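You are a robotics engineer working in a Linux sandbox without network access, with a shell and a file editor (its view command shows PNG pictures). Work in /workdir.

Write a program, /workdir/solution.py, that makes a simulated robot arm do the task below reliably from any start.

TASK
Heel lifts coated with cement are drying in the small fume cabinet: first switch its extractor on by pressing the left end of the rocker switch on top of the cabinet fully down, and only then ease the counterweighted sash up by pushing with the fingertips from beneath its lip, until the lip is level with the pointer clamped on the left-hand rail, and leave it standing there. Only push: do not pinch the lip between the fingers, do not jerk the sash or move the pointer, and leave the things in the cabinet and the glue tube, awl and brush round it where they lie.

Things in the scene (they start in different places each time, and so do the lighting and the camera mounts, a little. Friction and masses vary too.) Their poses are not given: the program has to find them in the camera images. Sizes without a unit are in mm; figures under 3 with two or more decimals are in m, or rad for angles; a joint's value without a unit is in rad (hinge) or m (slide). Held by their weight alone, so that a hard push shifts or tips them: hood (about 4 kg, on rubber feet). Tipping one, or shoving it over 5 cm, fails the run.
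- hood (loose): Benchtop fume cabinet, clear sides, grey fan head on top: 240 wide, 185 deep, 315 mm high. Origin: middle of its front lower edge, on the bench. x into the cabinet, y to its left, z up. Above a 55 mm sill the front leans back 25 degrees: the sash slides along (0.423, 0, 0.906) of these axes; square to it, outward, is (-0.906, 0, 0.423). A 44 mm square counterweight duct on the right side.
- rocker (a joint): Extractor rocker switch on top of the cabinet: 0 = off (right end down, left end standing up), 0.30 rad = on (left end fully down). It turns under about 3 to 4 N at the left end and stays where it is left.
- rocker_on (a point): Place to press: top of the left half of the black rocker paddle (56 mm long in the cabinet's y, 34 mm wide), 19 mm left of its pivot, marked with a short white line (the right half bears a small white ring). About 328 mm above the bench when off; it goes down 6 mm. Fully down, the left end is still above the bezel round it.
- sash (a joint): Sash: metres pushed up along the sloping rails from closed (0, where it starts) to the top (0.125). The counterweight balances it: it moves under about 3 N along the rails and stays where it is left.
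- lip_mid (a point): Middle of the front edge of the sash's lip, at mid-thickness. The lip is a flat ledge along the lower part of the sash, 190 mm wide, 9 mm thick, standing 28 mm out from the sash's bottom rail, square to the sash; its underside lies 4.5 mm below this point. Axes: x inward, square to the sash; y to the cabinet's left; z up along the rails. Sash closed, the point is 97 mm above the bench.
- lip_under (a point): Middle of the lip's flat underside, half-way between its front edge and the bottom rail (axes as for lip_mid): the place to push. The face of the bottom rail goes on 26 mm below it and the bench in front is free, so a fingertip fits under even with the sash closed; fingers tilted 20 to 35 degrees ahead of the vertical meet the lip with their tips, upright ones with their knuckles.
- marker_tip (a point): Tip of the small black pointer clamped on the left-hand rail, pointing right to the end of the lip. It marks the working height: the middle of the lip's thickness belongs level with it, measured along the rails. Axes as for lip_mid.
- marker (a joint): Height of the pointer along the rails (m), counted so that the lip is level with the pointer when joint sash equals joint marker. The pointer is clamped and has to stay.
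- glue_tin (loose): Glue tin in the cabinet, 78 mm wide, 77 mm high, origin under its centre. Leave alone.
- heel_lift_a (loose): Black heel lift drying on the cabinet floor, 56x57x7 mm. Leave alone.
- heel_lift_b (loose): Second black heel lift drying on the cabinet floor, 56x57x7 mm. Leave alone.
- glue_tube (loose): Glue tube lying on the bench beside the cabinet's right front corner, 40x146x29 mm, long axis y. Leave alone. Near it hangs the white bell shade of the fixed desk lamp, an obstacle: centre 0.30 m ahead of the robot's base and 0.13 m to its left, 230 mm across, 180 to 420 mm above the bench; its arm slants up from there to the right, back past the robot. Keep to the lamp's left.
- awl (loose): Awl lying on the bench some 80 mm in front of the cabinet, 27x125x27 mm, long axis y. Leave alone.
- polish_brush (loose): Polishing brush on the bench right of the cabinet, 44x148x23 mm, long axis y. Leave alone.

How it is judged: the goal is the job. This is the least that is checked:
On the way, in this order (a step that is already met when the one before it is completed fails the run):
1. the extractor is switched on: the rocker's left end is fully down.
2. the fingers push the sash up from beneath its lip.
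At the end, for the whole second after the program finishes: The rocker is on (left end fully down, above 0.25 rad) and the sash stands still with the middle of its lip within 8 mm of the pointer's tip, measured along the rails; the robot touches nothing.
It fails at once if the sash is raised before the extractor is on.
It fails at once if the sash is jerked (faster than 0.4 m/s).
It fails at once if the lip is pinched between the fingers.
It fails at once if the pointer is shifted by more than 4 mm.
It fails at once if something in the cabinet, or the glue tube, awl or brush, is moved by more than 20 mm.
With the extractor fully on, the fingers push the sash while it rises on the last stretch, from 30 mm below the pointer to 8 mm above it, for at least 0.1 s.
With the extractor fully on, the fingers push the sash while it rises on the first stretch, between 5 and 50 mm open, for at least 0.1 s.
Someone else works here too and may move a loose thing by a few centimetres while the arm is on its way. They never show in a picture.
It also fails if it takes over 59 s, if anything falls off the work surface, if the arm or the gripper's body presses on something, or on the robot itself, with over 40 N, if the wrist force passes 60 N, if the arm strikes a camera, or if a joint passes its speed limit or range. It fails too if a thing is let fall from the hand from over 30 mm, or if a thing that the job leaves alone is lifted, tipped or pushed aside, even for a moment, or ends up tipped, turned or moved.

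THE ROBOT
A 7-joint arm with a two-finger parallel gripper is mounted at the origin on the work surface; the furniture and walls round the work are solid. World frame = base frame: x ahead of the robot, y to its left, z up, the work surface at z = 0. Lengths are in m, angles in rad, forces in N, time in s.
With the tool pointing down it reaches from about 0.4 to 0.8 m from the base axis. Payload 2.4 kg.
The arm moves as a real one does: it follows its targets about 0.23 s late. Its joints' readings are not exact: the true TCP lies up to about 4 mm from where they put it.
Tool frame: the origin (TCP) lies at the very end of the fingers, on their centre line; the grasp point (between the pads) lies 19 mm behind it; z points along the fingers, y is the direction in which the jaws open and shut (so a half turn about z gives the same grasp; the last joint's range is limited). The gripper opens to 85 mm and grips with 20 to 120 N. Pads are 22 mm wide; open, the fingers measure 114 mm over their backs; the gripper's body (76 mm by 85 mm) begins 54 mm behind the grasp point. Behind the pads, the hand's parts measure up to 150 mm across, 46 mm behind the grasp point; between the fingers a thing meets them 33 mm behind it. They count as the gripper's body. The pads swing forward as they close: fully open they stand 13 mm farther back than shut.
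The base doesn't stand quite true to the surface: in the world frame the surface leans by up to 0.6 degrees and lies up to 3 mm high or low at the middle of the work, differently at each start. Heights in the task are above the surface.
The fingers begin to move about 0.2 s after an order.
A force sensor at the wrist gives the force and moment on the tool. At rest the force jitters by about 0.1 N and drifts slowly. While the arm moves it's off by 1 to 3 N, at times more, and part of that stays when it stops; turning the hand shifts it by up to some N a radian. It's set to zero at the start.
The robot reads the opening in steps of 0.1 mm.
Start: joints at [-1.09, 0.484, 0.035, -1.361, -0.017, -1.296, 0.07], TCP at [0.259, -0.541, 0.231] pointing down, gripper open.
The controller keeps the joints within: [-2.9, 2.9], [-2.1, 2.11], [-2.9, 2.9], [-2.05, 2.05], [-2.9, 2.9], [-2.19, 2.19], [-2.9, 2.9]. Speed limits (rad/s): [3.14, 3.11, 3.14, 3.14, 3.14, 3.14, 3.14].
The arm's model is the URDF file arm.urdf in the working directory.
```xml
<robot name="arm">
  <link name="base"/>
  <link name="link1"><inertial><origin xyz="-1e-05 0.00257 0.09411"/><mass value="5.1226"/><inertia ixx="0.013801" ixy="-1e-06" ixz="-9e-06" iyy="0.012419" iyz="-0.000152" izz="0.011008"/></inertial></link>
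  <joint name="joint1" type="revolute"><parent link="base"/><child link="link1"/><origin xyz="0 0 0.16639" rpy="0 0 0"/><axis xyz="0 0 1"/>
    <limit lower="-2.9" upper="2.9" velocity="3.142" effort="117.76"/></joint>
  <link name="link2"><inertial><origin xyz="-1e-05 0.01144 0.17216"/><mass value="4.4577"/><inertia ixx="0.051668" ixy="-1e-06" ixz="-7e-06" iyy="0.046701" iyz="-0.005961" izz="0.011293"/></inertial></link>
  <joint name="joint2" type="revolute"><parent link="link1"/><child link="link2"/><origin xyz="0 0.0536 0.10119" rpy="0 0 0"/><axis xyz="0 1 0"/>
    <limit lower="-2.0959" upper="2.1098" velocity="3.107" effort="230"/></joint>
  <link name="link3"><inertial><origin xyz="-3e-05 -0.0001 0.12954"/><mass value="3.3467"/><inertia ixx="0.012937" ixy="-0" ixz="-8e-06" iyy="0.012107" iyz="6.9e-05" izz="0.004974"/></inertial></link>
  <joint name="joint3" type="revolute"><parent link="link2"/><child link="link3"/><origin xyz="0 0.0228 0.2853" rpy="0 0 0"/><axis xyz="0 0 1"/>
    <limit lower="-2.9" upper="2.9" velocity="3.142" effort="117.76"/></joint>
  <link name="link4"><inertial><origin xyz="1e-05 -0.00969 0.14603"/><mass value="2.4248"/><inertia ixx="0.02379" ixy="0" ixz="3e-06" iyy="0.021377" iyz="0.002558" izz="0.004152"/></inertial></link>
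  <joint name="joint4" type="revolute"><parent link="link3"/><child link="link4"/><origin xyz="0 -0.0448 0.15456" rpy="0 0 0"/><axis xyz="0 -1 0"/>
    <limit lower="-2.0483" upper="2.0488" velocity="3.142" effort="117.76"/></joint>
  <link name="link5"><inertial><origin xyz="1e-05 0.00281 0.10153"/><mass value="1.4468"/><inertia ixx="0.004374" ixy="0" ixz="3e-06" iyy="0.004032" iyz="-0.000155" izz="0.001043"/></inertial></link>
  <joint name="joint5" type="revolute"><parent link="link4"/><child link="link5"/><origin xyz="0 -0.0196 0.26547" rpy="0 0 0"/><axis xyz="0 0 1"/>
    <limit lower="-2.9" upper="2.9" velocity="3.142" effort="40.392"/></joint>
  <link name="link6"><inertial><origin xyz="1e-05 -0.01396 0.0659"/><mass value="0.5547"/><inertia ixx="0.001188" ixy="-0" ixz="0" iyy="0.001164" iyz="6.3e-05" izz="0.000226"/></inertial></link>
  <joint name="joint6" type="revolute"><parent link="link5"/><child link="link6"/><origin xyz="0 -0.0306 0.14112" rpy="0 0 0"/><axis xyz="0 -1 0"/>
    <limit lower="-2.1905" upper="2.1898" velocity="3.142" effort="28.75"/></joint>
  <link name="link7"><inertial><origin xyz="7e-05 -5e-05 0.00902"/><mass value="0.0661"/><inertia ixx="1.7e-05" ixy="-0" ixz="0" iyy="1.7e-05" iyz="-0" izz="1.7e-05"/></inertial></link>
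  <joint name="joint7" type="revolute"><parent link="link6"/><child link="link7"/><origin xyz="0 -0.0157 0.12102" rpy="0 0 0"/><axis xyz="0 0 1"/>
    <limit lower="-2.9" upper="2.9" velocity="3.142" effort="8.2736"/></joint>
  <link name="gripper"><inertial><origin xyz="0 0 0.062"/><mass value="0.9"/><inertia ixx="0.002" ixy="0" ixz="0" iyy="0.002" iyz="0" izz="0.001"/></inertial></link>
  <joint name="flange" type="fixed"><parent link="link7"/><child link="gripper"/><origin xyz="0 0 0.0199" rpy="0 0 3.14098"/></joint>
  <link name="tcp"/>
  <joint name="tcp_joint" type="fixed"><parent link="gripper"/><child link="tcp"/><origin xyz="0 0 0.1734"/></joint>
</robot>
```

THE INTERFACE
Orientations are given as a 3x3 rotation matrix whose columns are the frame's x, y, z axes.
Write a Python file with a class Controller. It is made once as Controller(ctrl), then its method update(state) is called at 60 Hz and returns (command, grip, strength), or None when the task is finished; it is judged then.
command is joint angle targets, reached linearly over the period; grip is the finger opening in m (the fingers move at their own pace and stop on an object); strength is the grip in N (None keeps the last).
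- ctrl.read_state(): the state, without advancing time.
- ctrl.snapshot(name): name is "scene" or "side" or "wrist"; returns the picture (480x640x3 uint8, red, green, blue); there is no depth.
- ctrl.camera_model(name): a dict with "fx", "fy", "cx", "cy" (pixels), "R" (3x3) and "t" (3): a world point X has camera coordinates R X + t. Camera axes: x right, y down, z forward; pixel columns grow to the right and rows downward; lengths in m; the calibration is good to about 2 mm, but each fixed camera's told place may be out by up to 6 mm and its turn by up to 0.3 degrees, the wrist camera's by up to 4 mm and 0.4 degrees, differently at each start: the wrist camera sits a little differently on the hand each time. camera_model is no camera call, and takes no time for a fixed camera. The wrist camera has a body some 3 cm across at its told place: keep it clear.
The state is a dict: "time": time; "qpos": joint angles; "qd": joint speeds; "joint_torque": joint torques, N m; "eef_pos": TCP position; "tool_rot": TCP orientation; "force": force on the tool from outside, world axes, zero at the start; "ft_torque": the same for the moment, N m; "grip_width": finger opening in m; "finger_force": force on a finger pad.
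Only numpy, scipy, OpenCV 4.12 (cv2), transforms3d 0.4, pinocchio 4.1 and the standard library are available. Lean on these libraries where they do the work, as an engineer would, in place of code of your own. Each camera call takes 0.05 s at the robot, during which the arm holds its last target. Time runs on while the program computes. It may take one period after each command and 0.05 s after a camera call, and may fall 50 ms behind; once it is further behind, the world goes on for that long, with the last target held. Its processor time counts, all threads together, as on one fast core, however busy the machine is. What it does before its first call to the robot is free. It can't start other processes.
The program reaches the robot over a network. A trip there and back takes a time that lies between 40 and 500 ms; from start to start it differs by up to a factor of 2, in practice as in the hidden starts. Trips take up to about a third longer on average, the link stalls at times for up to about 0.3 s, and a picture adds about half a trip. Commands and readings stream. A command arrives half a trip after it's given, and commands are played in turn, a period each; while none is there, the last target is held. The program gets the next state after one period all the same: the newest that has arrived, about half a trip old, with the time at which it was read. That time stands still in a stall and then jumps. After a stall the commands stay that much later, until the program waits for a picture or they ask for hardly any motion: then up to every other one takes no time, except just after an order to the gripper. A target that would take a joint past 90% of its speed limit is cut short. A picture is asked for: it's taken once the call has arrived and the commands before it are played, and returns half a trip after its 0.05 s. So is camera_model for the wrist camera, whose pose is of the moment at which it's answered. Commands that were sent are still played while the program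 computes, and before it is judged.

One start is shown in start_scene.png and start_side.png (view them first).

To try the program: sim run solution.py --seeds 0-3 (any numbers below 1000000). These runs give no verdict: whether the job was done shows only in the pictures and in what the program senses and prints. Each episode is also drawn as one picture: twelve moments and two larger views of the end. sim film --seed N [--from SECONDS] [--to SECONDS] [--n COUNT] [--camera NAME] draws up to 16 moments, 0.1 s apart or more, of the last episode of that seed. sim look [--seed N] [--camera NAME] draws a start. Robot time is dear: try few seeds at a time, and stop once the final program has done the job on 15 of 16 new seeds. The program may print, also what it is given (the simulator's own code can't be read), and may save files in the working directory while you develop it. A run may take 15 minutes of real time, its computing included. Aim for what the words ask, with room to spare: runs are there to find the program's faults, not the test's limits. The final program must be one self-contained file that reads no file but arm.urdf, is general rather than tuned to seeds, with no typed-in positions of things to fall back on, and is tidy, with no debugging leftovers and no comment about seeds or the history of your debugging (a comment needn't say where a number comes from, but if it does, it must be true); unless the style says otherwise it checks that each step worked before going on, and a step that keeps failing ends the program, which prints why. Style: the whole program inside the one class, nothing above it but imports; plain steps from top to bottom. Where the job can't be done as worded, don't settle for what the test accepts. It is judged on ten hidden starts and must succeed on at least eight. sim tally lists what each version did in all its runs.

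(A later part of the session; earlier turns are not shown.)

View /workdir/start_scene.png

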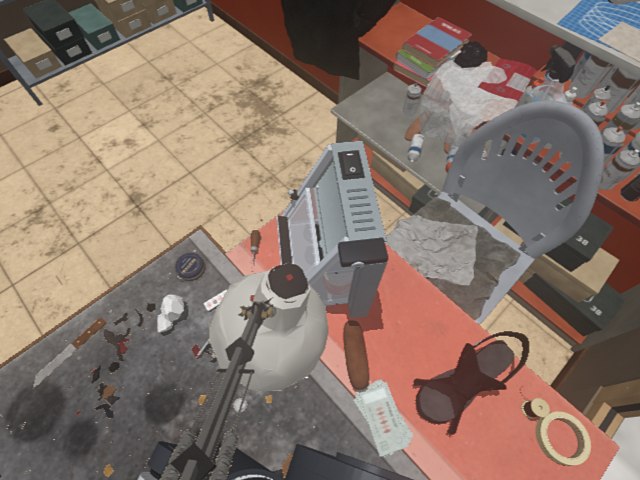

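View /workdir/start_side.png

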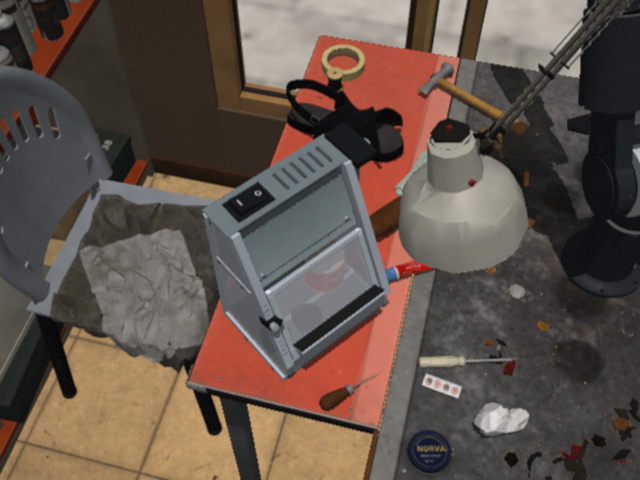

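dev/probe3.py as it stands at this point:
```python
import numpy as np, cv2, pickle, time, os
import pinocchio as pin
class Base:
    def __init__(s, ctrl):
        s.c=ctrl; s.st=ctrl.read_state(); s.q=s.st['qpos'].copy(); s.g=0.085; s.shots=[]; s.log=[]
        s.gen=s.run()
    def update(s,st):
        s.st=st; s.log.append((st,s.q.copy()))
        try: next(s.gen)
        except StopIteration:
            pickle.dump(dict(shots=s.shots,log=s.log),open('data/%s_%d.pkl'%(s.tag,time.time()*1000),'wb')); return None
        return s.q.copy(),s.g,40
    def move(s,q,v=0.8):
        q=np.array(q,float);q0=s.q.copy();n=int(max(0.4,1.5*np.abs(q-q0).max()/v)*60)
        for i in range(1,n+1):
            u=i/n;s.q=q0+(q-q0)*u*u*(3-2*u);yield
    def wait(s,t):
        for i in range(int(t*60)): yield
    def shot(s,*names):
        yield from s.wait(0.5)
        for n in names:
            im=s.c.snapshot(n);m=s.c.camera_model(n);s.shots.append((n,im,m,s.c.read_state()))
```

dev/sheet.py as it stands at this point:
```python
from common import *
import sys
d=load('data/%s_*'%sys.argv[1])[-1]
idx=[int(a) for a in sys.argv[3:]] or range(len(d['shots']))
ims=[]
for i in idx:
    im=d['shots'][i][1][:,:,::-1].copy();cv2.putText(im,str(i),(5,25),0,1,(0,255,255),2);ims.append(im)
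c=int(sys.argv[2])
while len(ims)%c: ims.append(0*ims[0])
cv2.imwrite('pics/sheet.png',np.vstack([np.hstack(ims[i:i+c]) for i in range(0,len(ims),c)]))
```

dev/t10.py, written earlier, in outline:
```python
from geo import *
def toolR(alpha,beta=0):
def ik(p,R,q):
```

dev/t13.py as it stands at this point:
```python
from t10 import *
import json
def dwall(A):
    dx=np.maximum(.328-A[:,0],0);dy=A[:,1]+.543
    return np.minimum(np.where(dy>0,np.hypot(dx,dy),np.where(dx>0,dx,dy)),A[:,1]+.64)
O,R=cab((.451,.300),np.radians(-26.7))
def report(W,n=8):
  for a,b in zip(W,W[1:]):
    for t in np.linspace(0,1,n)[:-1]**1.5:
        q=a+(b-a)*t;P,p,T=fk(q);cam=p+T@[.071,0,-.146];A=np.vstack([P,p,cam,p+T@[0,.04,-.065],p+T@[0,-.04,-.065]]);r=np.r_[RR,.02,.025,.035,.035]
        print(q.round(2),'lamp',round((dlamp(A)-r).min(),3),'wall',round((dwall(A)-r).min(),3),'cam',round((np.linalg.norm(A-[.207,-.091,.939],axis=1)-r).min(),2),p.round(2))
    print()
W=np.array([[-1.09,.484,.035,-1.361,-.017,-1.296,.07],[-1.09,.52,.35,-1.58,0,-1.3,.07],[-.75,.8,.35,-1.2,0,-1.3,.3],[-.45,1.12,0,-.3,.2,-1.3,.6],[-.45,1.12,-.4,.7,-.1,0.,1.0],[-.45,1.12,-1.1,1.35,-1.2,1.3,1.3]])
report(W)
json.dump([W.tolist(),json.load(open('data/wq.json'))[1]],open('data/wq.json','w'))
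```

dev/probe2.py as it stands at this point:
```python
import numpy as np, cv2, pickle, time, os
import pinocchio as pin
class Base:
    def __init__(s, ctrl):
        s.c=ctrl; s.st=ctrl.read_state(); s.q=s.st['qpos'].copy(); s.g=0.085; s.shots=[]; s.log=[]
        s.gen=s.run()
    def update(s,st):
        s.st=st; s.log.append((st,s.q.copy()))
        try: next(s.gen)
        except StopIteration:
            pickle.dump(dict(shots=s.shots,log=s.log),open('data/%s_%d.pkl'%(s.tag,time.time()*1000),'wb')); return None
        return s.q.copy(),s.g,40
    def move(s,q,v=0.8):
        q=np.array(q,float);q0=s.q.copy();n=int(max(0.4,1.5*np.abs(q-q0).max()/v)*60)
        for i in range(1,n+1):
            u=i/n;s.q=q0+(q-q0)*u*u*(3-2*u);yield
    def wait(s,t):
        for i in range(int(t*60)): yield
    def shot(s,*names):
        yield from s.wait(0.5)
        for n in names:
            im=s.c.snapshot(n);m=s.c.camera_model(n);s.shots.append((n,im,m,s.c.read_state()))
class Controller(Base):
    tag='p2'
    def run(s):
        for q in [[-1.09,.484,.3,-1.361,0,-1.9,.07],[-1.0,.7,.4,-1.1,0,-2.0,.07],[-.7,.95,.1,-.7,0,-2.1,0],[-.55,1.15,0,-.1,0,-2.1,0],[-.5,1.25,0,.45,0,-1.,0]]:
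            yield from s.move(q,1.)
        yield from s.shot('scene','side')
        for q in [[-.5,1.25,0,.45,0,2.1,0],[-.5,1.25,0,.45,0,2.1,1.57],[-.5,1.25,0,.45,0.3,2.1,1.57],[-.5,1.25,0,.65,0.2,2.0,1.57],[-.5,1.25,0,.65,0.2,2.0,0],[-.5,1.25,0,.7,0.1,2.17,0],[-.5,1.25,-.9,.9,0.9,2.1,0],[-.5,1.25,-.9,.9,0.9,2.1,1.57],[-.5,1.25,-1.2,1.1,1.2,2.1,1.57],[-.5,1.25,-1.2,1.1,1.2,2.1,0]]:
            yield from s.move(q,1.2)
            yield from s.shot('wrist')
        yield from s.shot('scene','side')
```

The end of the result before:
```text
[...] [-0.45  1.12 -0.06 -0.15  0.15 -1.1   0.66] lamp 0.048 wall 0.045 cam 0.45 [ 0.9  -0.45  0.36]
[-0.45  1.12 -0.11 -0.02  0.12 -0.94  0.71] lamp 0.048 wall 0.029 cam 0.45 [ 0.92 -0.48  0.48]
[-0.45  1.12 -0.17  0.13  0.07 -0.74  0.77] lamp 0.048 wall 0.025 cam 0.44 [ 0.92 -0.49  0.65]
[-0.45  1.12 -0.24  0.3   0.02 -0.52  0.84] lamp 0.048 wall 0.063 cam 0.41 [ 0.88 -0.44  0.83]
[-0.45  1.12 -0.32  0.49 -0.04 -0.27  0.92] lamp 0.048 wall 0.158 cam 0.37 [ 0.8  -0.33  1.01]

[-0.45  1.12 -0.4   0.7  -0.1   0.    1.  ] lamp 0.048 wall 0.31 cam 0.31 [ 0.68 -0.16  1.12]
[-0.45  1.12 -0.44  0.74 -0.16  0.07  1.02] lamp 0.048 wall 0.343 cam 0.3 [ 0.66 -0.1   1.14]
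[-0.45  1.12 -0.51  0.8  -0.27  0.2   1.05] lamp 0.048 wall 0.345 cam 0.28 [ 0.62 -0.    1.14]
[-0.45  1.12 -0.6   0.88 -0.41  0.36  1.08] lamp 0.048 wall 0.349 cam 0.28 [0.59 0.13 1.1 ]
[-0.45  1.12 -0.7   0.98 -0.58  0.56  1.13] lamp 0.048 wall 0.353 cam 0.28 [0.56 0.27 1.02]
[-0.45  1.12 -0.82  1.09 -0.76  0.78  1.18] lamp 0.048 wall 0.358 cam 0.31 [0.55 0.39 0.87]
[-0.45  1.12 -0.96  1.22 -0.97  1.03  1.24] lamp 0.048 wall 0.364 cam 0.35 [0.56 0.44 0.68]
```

```bash
cd /workdir; cat > dev/t14.py <<'E'
exec(open('dev/t13.py').read().split('W=np.array')[0].replace("def report","def _r").split('def _r')[0])
def parts(q):
    P,p,T=fk(q);cam=p+T@[.071,0,-.146];A=np.vstack([P,p,cam,p+T@[0,.04,-.065],p+T@[0,-.04,-.065]]);r=np.r_[RR,.02,.025,.035,.035]
    w=dwall(A)-r
    return (dlamp(A)-r).min(),w[:-4].min(),w[-3],w[[-4,-2,-1]].min(),p
W=np.array([[-1.09,.484,.035,-1.361,-.017,-1.296,.07],[-1.09,.484,.07,-1.62,0,-1.6,.07],[-1.0,.6,.35,-1.45,0,-1.9,.07],[-.45,1.12,0,-.15,.3,-1.7,.6],[-.42,1.12,-.5,.7,-.1,0.,1.0],[-.45,1.12,-1.1,1.35,-1.2,1.3,1.3]])
for a,b in zip(W,W[1:]):
    for t in np.linspace(0,1,8)[:-1]:
        q=a+(b-a)*t;c=parts(q);print(q.round(2),np.round(c[:4],3),c[4].round(2))
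    print()
json.dump([W.tolist(),json.load(open('data/wq.json'))[1]],open('data/wq.json','w'))
E
python dev/t14.py
```

```text
[-1.09  0.48  0.04 -1.36 -0.02 -1.3   0.07] [ 0.004 -0.008  0.01   0.003] [ 0.26 -0.54  0.23]
[-1.09  0.48  0.04 -1.4  -0.01 -1.34  0.07] [ 0.004 -0.004  0.019  0.024] [ 0.25 -0.51  0.22]
[-1.09  0.48  0.05 -1.44 -0.01 -1.38  0.07] [0.004 0.001 0.025 0.047] [ 0.24 -0.49  0.21]
[-1.09  0.48  0.05 -1.47 -0.01 -1.43  0.07] [0.004 0.006 0.032 0.071] [ 0.22 -0.46  0.2 ]
[-1.09  0.48  0.06 -1.51 -0.01 -1.47  0.07] [0.005 0.012 0.04  0.096] [ 0.21 -0.43  0.19]
[-1.09  0.48  0.06 -1.55 -0.   -1.51  0.07] [0.005 0.018 0.052 0.121] [ 0.2  -0.4   0.18]
[-1.09  0.48  0.06 -1.58 -0.   -1.56  0.07] [0.005 0.024 0.069 0.146] [ 0.19 -0.38  0.18]

[-1.09  0.48  0.07 -1.62  0.   -1.6   0.07] [0.005 0.031 0.087 0.17 ] [ 0.18 -0.35  0.18]
[-1.08  0.5   0.11 -1.6   0.   -1.64  0.07] [0.013 0.02  0.075 0.17 ] [ 0.19 -0.34  0.18]
[-1.06  0.52  0.15 -1.57  0.   -1.69  0.07] [0.021 0.014 0.07  0.166] [ 0.21 -0.34  0.19]
[-1.05  0.53  0.19 -1.55  0.   -1.73  0.07] [0.026 0.018 0.073 0.159] [ 0.23 -0.33  0.19]
[-1.04  0.55  0.23 -1.52  0.   -1.77  0.07] [0.029 0.024 0.083 0.155] [ 0.24 -0.32  0.2 ]
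[-1.03  0.57  0.27 -1.5   0.   -1.81  0.07] [0.032 0.032 0.095 0.154] [ 0.26 -0.31  0.2 ]
[-1.01  0.58  0.31 -1.47  0.   -1.86  0.07] [0.034 0.04  0.108 0.156] [ 0.27 -0.3   0.21]

[-1.    0.6   0.35 -1.45  0.   -1.9   0.07] [0.037 0.049 0.121 0.161] [ 0.29 -0.29  0.22]
[-0.92  0.67  0.3  -1.26  0.04 -1.87  0.15] [0.045 0.032 0.092 0.134] [ 0.36 -0.31  0.21]
[-0.84  0.75  0.25 -1.08  0.09 -1.84  0.22] [0.052 0.025 0.069 0.116] [ 0.43 -0.34  0.21]
[-0.76  0.82  0.2  -0.89  0.13 -1.81  0.3 ] [0.056 0.026 0.056 0.105] [ 0.51 -0.35  0.21]
[-0.69  0.9   0.15 -0.71  0.17 -1.79  0.37] [0.058 0.037 0.053 0.102] [ 0.58 -0.36  0.22]
[-0.61  0.97  0.1  -0.52  0.21 -1.76  0.45] [0.058 0.06  0.061 0.11 ] [ 0.65 -0.36  0.23]
[-0.53  1.05  0.05 -0.34  0.26 -1.73  0.52] [0.056 0.095 0.083 0.13 ] [ 0.72 -0.34  0.25]

[-0.45  1.12  0.   -0.15  0.3  -1.7   0.6 ] [0.048 0.141 0.12  0.164] [ 0.78 -0.31  0.27]
[-0.45  1.12 -0.07 -0.03  0.24 -1.46  0.66] [0.048 0.123 0.083 0.11 ] [ 0.84 -0.38  0.36]
[-0.44  1.12 -0.14  0.09  0.19 -1.21  0.71] [0.048 0.095 0.069 0.072] [ 0.89 -0.43  0.48]
[-0.44  1.12 -0.21  0.21  0.13 -0.97  0.77] [0.047 0.093 0.083 0.06 ] [ 0.9  -0.45  0.63]
[-0.43  1.12 -0.29  0.34  0.07 -0.73  0.83] [0.047 0.123 0.127 0.084] [ 0.89 -0.43  0.79]
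[-0.43  1.12 -0.36  0.46  0.01 -0.49  0.89] [0.046 0.187 0.199 0.146] [ 0.85 -0.35  0.93]
[-0.42  1.12 -0.43  0.58 -0.04 -0.24  0.94] [0.046 0.28  0.293 0.244] [ 0.79 -0.24  1.05]

[-0.42  1.12 -0.5   0.7  -0.1   0.    1.  ] [0.046 0.356 0.4   0.368] [ 0.71 -0.09  1.12]
[-0.42  1.12 -0.59  0.79 -0.26  0.19  1.04] [0.046 0.357 0.507 0.487] [0.65 0.04 1.12]
[-0.43  1.12 -0.67  0.89 -0.41  0.37  1.09] [0.046 0.359 0.613 0.614] [0.61 0.18 1.08]
[-0.43  1.12 -0.76  0.98 -0.57  0.56  1.13] [0.047 0.361 0.708 0.731] [0.58 0.3  1.  ]
[-0.44  1.12 -0.84  1.07 -0.73  0.74  1.17] [0.047 0.363 0.783 0.827] [0.56 0.39 0.88]
[-0.44  1.12 -0.93  1.16 -0.89  0.93  1.21] [0.048 0.365 0.835 0.879] [0.56 0.44 0.75]
[-0.45  1.12 -1.01  1.26 -1.04  1.11  1.26] [0.048 0.368 0.86  0.881] [0.56 0.45 0.61]
```

```bash
cd /workdir; sed -i 's/\[-1.09,.484,.07,-1.62,0,-1.6,.07\],\[-1.0,.6,.35,-1.45,0,-1.9,.07\]/[-1.09,.51,.07,-1.7,0,-1.65,.07],[-.9,.66,.33,-1.45,0,-1.95,.07]/' dev/t14.py; python dev/t14.py | head -24; cat dev/base.py > dev/probe3.py; python - <<'E' >> dev/probe3.py
import json
W,Q=json.load(open('data/wq.json'))
print(f'''class Controller(Base):
    tag='p3'
    def run(s):
        yield from s.shot('scene','side')
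        s.g=0.0
        for q in {W[1:]}:
            yield from s.move(q,1.)
        yield from s.shot('wrist','scene','side')
        for q in {Q}:
            yield from s.move(q,.25)
            yield from s.shot('wrist','side')
        yield from s.shot('scene')
''')
E
sim run dev/probe3.py --seeds 0; python dev/sheet.py p3 3 2 3 4 5 7 9 11 13 15 17 19 21
```

```text
[-1.09  0.48  0.04 -1.36 -0.02 -1.3   0.07] [ 0.004 -0.008  0.01   0.003] [ 0.26 -0.54  0.23]
[-1.09  0.49  0.04 -1.41 -0.01 -1.35  0.07] [ 0.005 -0.004  0.021  0.03 ] [ 0.24 -0.51  0.21]
[-1.09  0.49  0.05 -1.46 -0.01 -1.4   0.07] [0.007 0.002 0.03  0.06 ] [ 0.23 -0.47  0.2 ]
[-1.09  0.5   0.05 -1.51 -0.01 -1.45  0.07] [0.008 0.009 0.039 0.09 ] [ 0.21 -0.44  0.18]
[-1.09  0.5   0.06 -1.55 -0.01 -1.5   0.07] [0.01  0.017 0.055 0.122] [ 0.2  -0.4   0.17]
[-1.09  0.5   0.06 -1.6  -0.   -1.55  0.07] [0.011 0.025 0.076 0.154] [ 0.18 -0.37  0.17]
[-1.09  0.51  0.06 -1.65 -0.   -1.6   0.07] [0.013 0.035 0.1   0.185] [ 0.16 -0.34  0.17]

[-1.09  0.51  0.07 -1.7   0.   -1.65  0.07] [0.015 0.045 0.126 0.216] [ 0.15 -0.31  0.17]
[-1.06  0.53  0.11 -1.66  0.   -1.69  0.07] [0.024 0.031 0.111 0.21 ] [ 0.17 -0.3   0.17]
[-1.04  0.55  0.14 -1.63  0.   -1.74  0.07] [0.029 0.028 0.104 0.198] [ 0.19 -0.3   0.18]
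[-1.01  0.57  0.18 -1.59  0.   -1.78  0.07] [0.031 0.035 0.106 0.187] [ 0.22 -0.29  0.18]
[-0.98  0.6   0.22 -1.56  0.   -1.82  0.07] [0.033 0.044 0.117 0.181] [ 0.24 -0.28  0.19]
[-0.95  0.62  0.26 -1.52  0.   -1.86  0.07] [0.035 0.055 0.13  0.179] [ 0.26 -0.27  0.19]
[-0.93  0.64  0.29 -1.49  0.   -1.91  0.07] [0.037 0.068 0.145 0.182] [ 0.28 -0.26  0.2 ]

[-0.9   0.66  0.33 -1.45  0.   -1.95  0.07] [0.039 0.082 0.162 0.189] [ 0.3  -0.25  0.2 ]
[-0.84  0.73  0.28 -1.26  0.04 -1.91  0.15] [0.045 0.064 0.131 0.165] [ 0.37 -0.28  0.19]
[-0.77  0.79  0.24 -1.08  0.09 -1.88  0.22] [0.051 0.053 0.105 0.146] [ 0.44 -0.3   0.19]
[-0.71  0.86  0.19 -0.89  0.13 -1.84  0.3 ] [0.053 0.051 0.087 0.133] [ 0.51 -0.32  0.19]
[-0.64  0.92  0.14 -0.71  0.17 -1.81  0.37] [0.055 0.058 0.078 0.126] [ 0.58 -0.33  0.2 ]
[-0.58  0.99  0.09 -0.52  0.21 -1.77  0.45] [0.056 0.075 0.08  0.128] [ 0.65 -0.34  0.22]
[-0.51  1.05  0.05 -0.34  0.26 -1.74  0.52] [0.055 0.103 0.093 0.14 ] [ 0.72 -0.33  0.24]

seed 0: ran (32.22 s, 0.07 s of it while the program computed)
  peaks (forces smoothed over 0.04 s; joint_speed as a share of its limit): {'wrist_N': 2.47, 'joint_speed': 0.31}
seed 0 drawn, picture: /workdir/pics/film_12_0.png
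1 run
```

View /workdir/pics/sheet.png

View /workdir/pics/film_12_0.png

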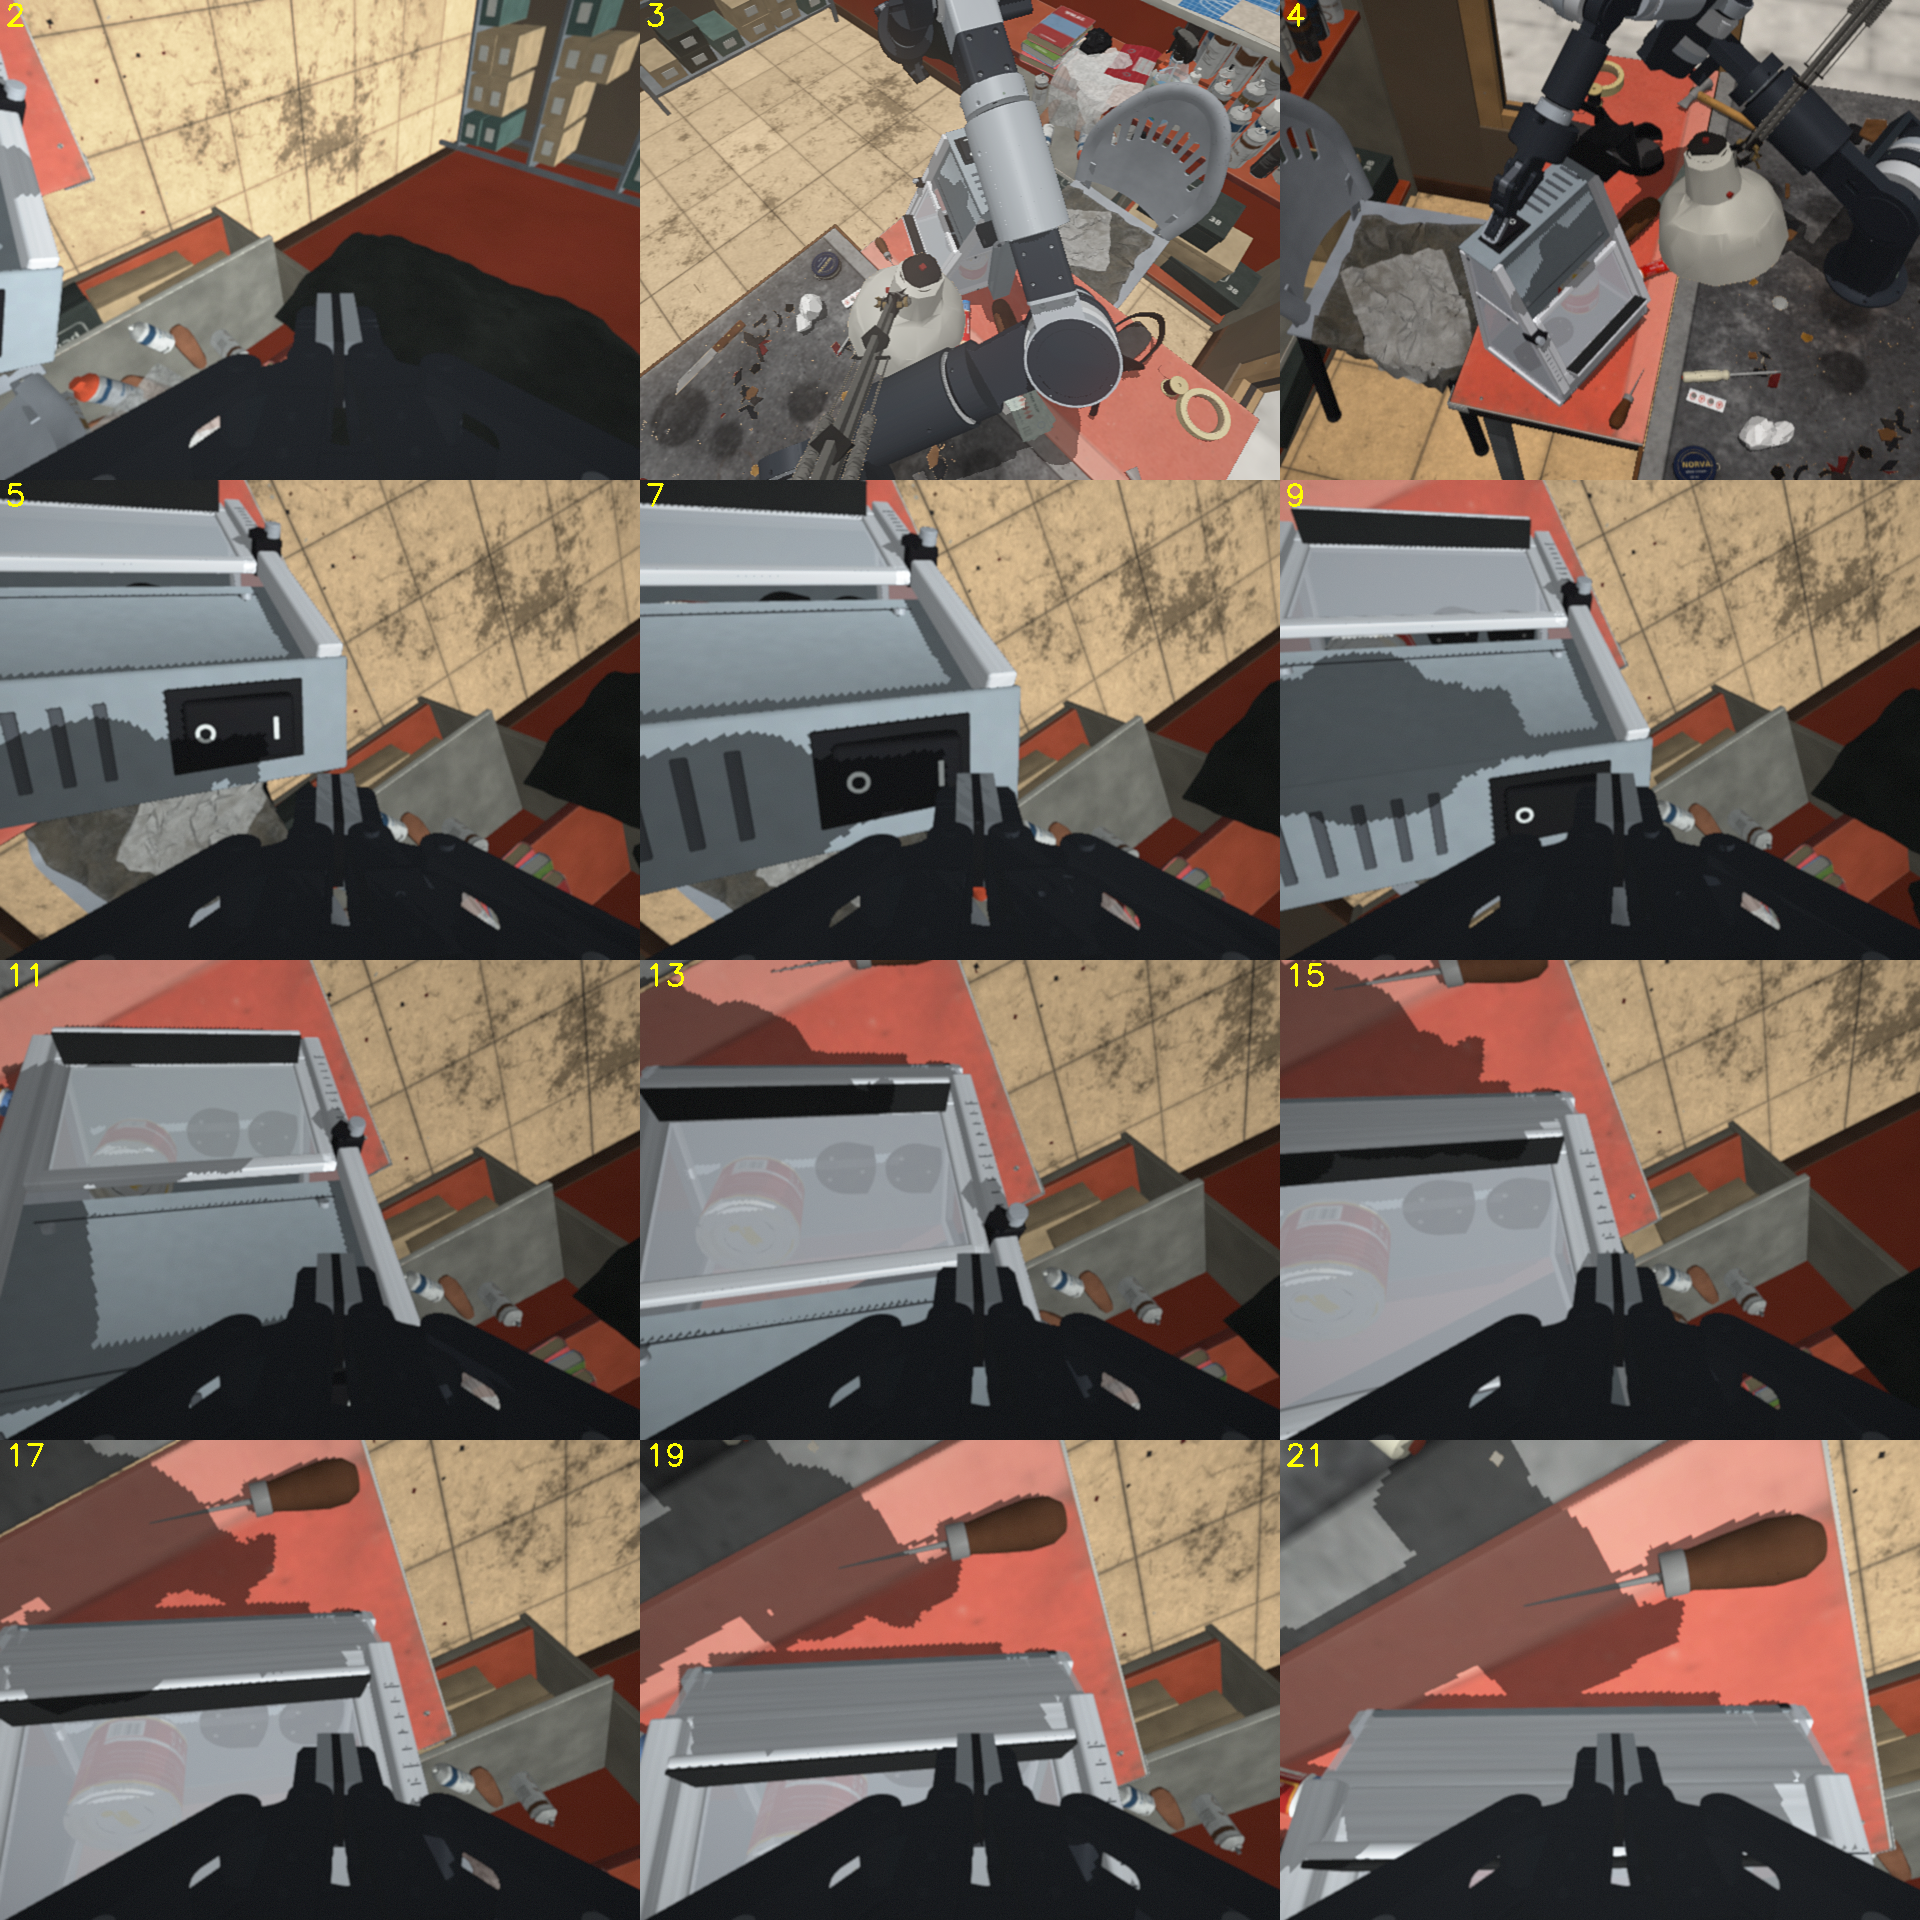

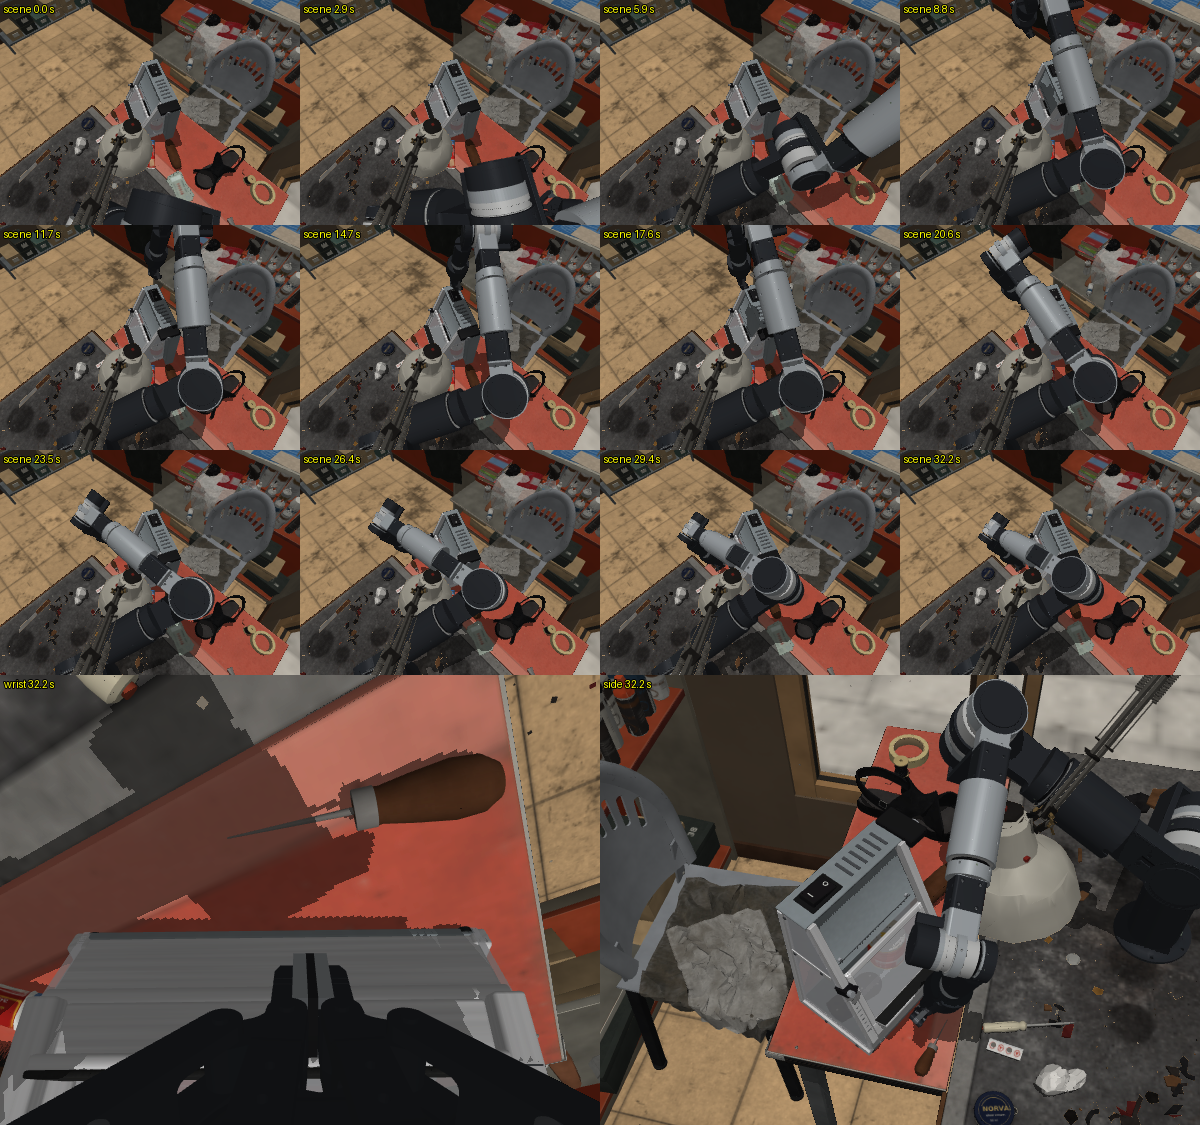

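```bash
cd /workdir; cat > dev/t15.py <<'E'
from t10 import *
D=load('data/p3*')[-1];d=D['shots']
for st,q in D['log'][::24]:
    print(round(st['time'],1),'clr',round(clr(st['qpos']),3),(st['qpos']-q)[:5].round(3),(st['joint_torque']-pin.computeGeneralizedGravity(M,Dd,st['qpos']))[:5].round(1),st['force'].round(1))
O,R=cab((.451,.300),np.radians(-26.7));X=O+R@[.015,.11,.175]
out=[]
for i in (5,7,9,11,13,1,0,14):
    n,im,m,st=d[i];u=proj(m,X).astype(int);h=45 if n=='wrist' else 22
    c=cv2.getRectSubPix(im,(2*h,2*h),tuple(map(float,u)));out.append(cv2.resize((255*(c[:,:,::-1]/255.)**.7).astype(np.uint8),(450,450),interpolation=cv2.INTER_CUBIC));print(i,u)
cv2.imwrite('pics/a.png',np.vstack([np.hstack(out[:4]),np.hstack(out[4:])]))
E
python dev/t15.py
```

View /workdir/pics/a.png

```text
0.0 clr 0.004 [0. 0. 0. 0. 0.] [-0.1 -4.   0.   0.1 -0. ] [0. 0. 0.]
0.3 clr 0.004 [ 0. -0.  0.  0. -0.] [-0.1 -3.9  0.1 -0.6  0. ] [-0.1  0.   0.1]
1.3 clr 0.004 [-0.    -0.016 -0.021  0.207 -0.011] [-0.1  0.3  2.4 -8.7  0.3] [-0.4 -0.8  1.2]
1.7 clr 0.011 [-0.069 -0.064 -0.106  0.008 -0.006] [0.5 1.4 2.  4.  0.6] [-0.4  0.2  0.4]
2.1 clr 0.032 [-0.099 -0.08  -0.12  -0.134 -0.005] [2.3 3.  2.5 2.2 0.7] [-0.5 -0.8  3.9]
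2.5 clr 0.04 [-0.074 -0.075  0.043 -0.206 -0.046] [ 3.4  7.3 -3.7  5.7  0.8] [-3.4 -1.   3.7]
2.9 clr 0.048 [-0.117 -0.119  0.085 -0.333 -0.077] [ 3.9  7.6 -3.3  6.   0.8] [-2.1 -2.5  4.5]
3.3 clr 0.054 [-0.122 -0.124  0.089 -0.348 -0.08 ] [ 3.3  5.7 -3.   4.3  0.8] [-0.8 -0.8  2. ]
3.7 clr 0.056 [-0.084 -0.086  0.062 -0.24  -0.056] [ 1.7  3.6 -2.6  2.   0.7] [-1.1 -1.3  2.2]
4.1 clr 0.052 [-0.018 -0.018  0.021 -0.062 -0.006] [-0.7  1.2 -2.  -0.9  0.5] [-0.2 -0.8  1.8]
4.5 clr 0.049 [-0.005 -0.001  0.054 -0.094  0.043] [ 1.7  3.6 -3.6  4.  -0.8] [-1.   1.1 -0.2]
4.9 clr 0.048 [-0.007 -0.001  0.091 -0.155  0.073] [ 2.2  3.9 -3.7  4.4 -0.8] [ 1.1 -1.7  0.8]
5.3 clr 0.048 [-0.008 -0.001  0.105 -0.178  0.085] [ 2.5  4.  -3.5  3.9 -0.8] [ 2.9 -2.9 -2.6]
5.7 clr 0.047 [-0.007 -0.001  0.099 -0.169  0.08 ] [ 2.4  4.  -3.2  3.1 -0.7] [ 3.7 -1.   2.3]
6.1 clr 0.046 [-0.006 -0.001  0.075 -0.127  0.061] [ 1.9  4.  -2.7  2.  -0.7] [ 2.8  0.  -1.2]
6.5 clr 0.046 [-0.002 -0.001  0.026 -0.043  0.023] [ 1.3  4.  -1.9  0.7 -0.6] [ 0.5 -1.1 -3.1]
6.9 clr 0.046 [ 0.003 -0.     0.071 -0.078  0.128] [ 1.1  3.7 -4.5  4.4 -1. ] [ 3.9 -2.5  0.1]
7.3 clr 0.046 [ 0.009  0.     0.142 -0.154  0.259] [-1.8  3.7 -5.   4.5 -1.1] [ 1.8 -3.7 -2.5]
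7.7 clr 0.047 [ 0.011 -0.     0.166 -0.18   0.305] [-2.8  3.7 -4.4  3.1 -1.1] [ 0.1 -4.1 -1.6]
8.1 clr 0.047 [ 0.009 -0.     0.127 -0.137  0.233] [-3.3  3.7 -2.9  1.9 -0.8] [ 2.7 -5.5 -1.7]
8.5 clr 0.048 [ 0.005 -0.     0.04  -0.043  0.075] [-2.8  3.7 -1.2  0.6 -0.5] [ 2.6 -9.4 -0.9]
8.9 clr 0.048 [ 0.001 -0.     0.002 -0.003  0.004] [-2.3  4.2 -2.5  2.  -0.7] [ 3.2 -9.2 -1.6]
10.2 clr 0.048 [-0.     0.     0.016  0.021 -0.005] [-2.   4.  -3.3 -2.8 -0.4] [ 2.9 -9.1 -1.2]
10.6 clr 0.048 [-0.     0.     0.037  0.047 -0.012] [-1.7  3.  -3.4 -3.   0.7] [  3.4 -10.4  -1.2]
11.0 clr 0.048 [-0.     0.     0.047  0.059 -0.014] [-1.   1.9 -3.2 -2.8  0.7] [  3.1 -10.2  -1.9]
11.4 clr 0.048 [-0.001  0.     0.04   0.05  -0.012] [ 0.2  0.5 -2.9 -2.4  0.7] [  3.  -11.7  -2.7]
11.8 clr 0.048 [-0.001  0.     0.019  0.024 -0.005] [ 1.7 -1.  -2.5 -1.9  0.7] [  1.6 -11.   -1. ]
12.2 clr 0.048 [-0.     0.     0.001  0.002 -0.   ] [ 1.9 -2.6 -2.6 -2.   0.7] [  1.7 -10.9  -1.2]
13.2 clr 0.048 [ 0.017 -0.     0.019 -0.036 -0.014] [-0.2 -4.2 -3.5 -0.4  0.9] [  1.8 -10.5  -1.2]
13.7 clr 0.051 [ 0.036 -0.     0.039 -0.074 -0.028] [-3.  -3.7 -3.4  3.1  0.7] [  1.3 -10.9  -1.6]
14.0 clr 0.054 [ 0.005 -0.     0.006 -0.011 -0.004] [-1.6 -3.2 -1.9  0.8  0.7] [  1.4 -10.4  -1.3]
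15.1 clr 0.054 [-0.005 -0.    -0.014 -0.004  0.012] [-2.4 -1.5 -2.8  2.2  0.7] [  1.7 -10.7  -1.3]
15.5 clr 0.053 [-0.03  -0.    -0.08  -0.024  0.069] [ 3.1 -0.9  4.2  2.8 -0.8] [  2.4 -10.1  -0.9]
15.9 clr 0.051 [-0.023 -0.    -0.066 -0.02   0.058] [ 1.8 -0.2  2.8  2.2 -0.8] [  2.3 -10.3  -1.6]
16.3 clr 0.049 [-0.002 -0.    -0.007 -0.002  0.006] [ 1.3  0.7  1.6  1.8 -0.7] [  1.9 -11.   -0.8]
17.3 clr 0.048 [-0.003 -0.     0.001 -0.016  0.007] [ 2.   3.1  2.7  2.3 -0.7] [  1.8 -10.8  -0.9]
17.7 clr 0.048 [-0.012 -0.     0.006 -0.072  0.032] [ 2.6  3.9 -1.9  3.7 -0.7] [  0.8 -10.3  -0.6]
18.1 clr 0.047 [-0.014 -0.     0.005 -0.082  0.036] [ 2.   4.9 -2.8  2.7 -0.7] [  1.9 -10.7  -0.7]
18.5 clr 0.045 [-0.005  0.     0.002 -0.032  0.014] [ 1.5  4.4 -2.7  1.4 -0.7] [  1.5 -10.8  -0.2]
18.9 clr 0.044 [-0.     0.     0.    -0.002  0.001] [ 1.9  4.  -2.7  2.  -0.7] [  2.1 -11.1   0.1]
19.9 clr 0.044 [-0.004  0.     0.021 -0.039  0.017] [ 2.3  2.8 -3.4  3.3 -0.7] [  1.9 -11.2   0.2]
20.3 clr 0.044 [-0.009  0.     0.045 -0.084  0.037] [ 2.2  2.4 -3.5  3.4 -0.7] [  2.1 -11.4   0.2]
20.7 clr 0.043 [-0.008  0.     0.039 -0.071  0.032] [ 1.9  2.1 -2.9  2.3 -0.7] [  0.9 -10.9  -0.7]
21.1 clr 0.041 [-0.001  0.     0.006 -0.012  0.005] [ 1.5  1.8 -2.   0.9 -0.7] [  1.8 -10.4   0.7]
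22.1 clr 0.041 [-0.001  0.     0.004 -0.006  0.005] [ 2.   1.5 -2.8  2.2 -0.7] [  1.8 -10.7   0.7]
22.5 clr 0.041 [-0.007  0.     0.058 -0.077  0.069] [ 2.2  1.3 -3.6  3.3 -0.8] [  2.  -10.8   0.7]
22.9 clr 0.04 [-0.009  0.     0.076 -0.101  0.09 ] [ 2.1  1.2 -3.6  3.2 -0.8] [  0.9 -10.3   0.8]
23.4 clr 0.039 [-0.002  0.     0.02  -0.026  0.024] [ 1.7  1.1 -2.1  1.3 -0.6] [  2.2 -10.5   0.7]
24.5 clr 0.038 [-0.018 -0.     0.027 -0.007 -0.01 ] [ 2.   1.2 -2.8  2.3 -0.7] [  2.1 -11.1   0.7]
24.9 clr 0.033 [-0.029  0.     0.043 -0.011 -0.017] [ 2.4  1.2 -3.3  2.4  0.7] [  2.  -10.1   0.2]
25.3 clr 0.027 [-0.001  0.     0.003 -0.001 -0.001] [ 1.6  1.1 -2.5  2.1  0.7] [  1.2 -11.    1.2]
26.4 clr 0.027 [-0.02  -0.     0.067 -0.03   0.001] [ 3.   1.1 -5.3  3.5  0.6] [  2.3 -12.3   2. ]
26.8 clr 0.022 [-0.004  0.     0.014 -0.006  0.002] [ 1.1  1.  -0.8  1.2 -0.9] [  1.  -11.5   0.8]
27.9 clr 0.021 [-0.002  0.     0.009  0.002 -0.002] [ 2.   0.9 -2.7  2.2 -0.7] [  1.7 -11.    1.5]
28.3 clr 0.02 [-0.019  0.     0.071  0.014 -0.013] [ 2.4  0.9 -4.4 -3.   0.7] [  1.2 -10.5   1.7]
28.7 clr 0.016 [-0.023  0.     0.087  0.015 -0.015] [ 1.4  0.8 -0.8 -2.1  0.7] [  1.3 -10.8   1.3]
29.1 clr 0.013 [-0.012  0.     0.043  0.007 -0.007] [ 1.9  0.6 -2.6 -2.3  0.7] [  2.4 -11.5   2. ]
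30.1 clr 0.01 [-0.  0.  0.  0. -0.] [ 2.  -0.  -2.7 -2.3  0.7] [  1.4 -11.    1.8]
5 [261  18]
7 [275  22]
9 [293  72]
11 [346 127]
13 [364 207]
1 [272 349]
0 [265 189]
14 [272 349]
```

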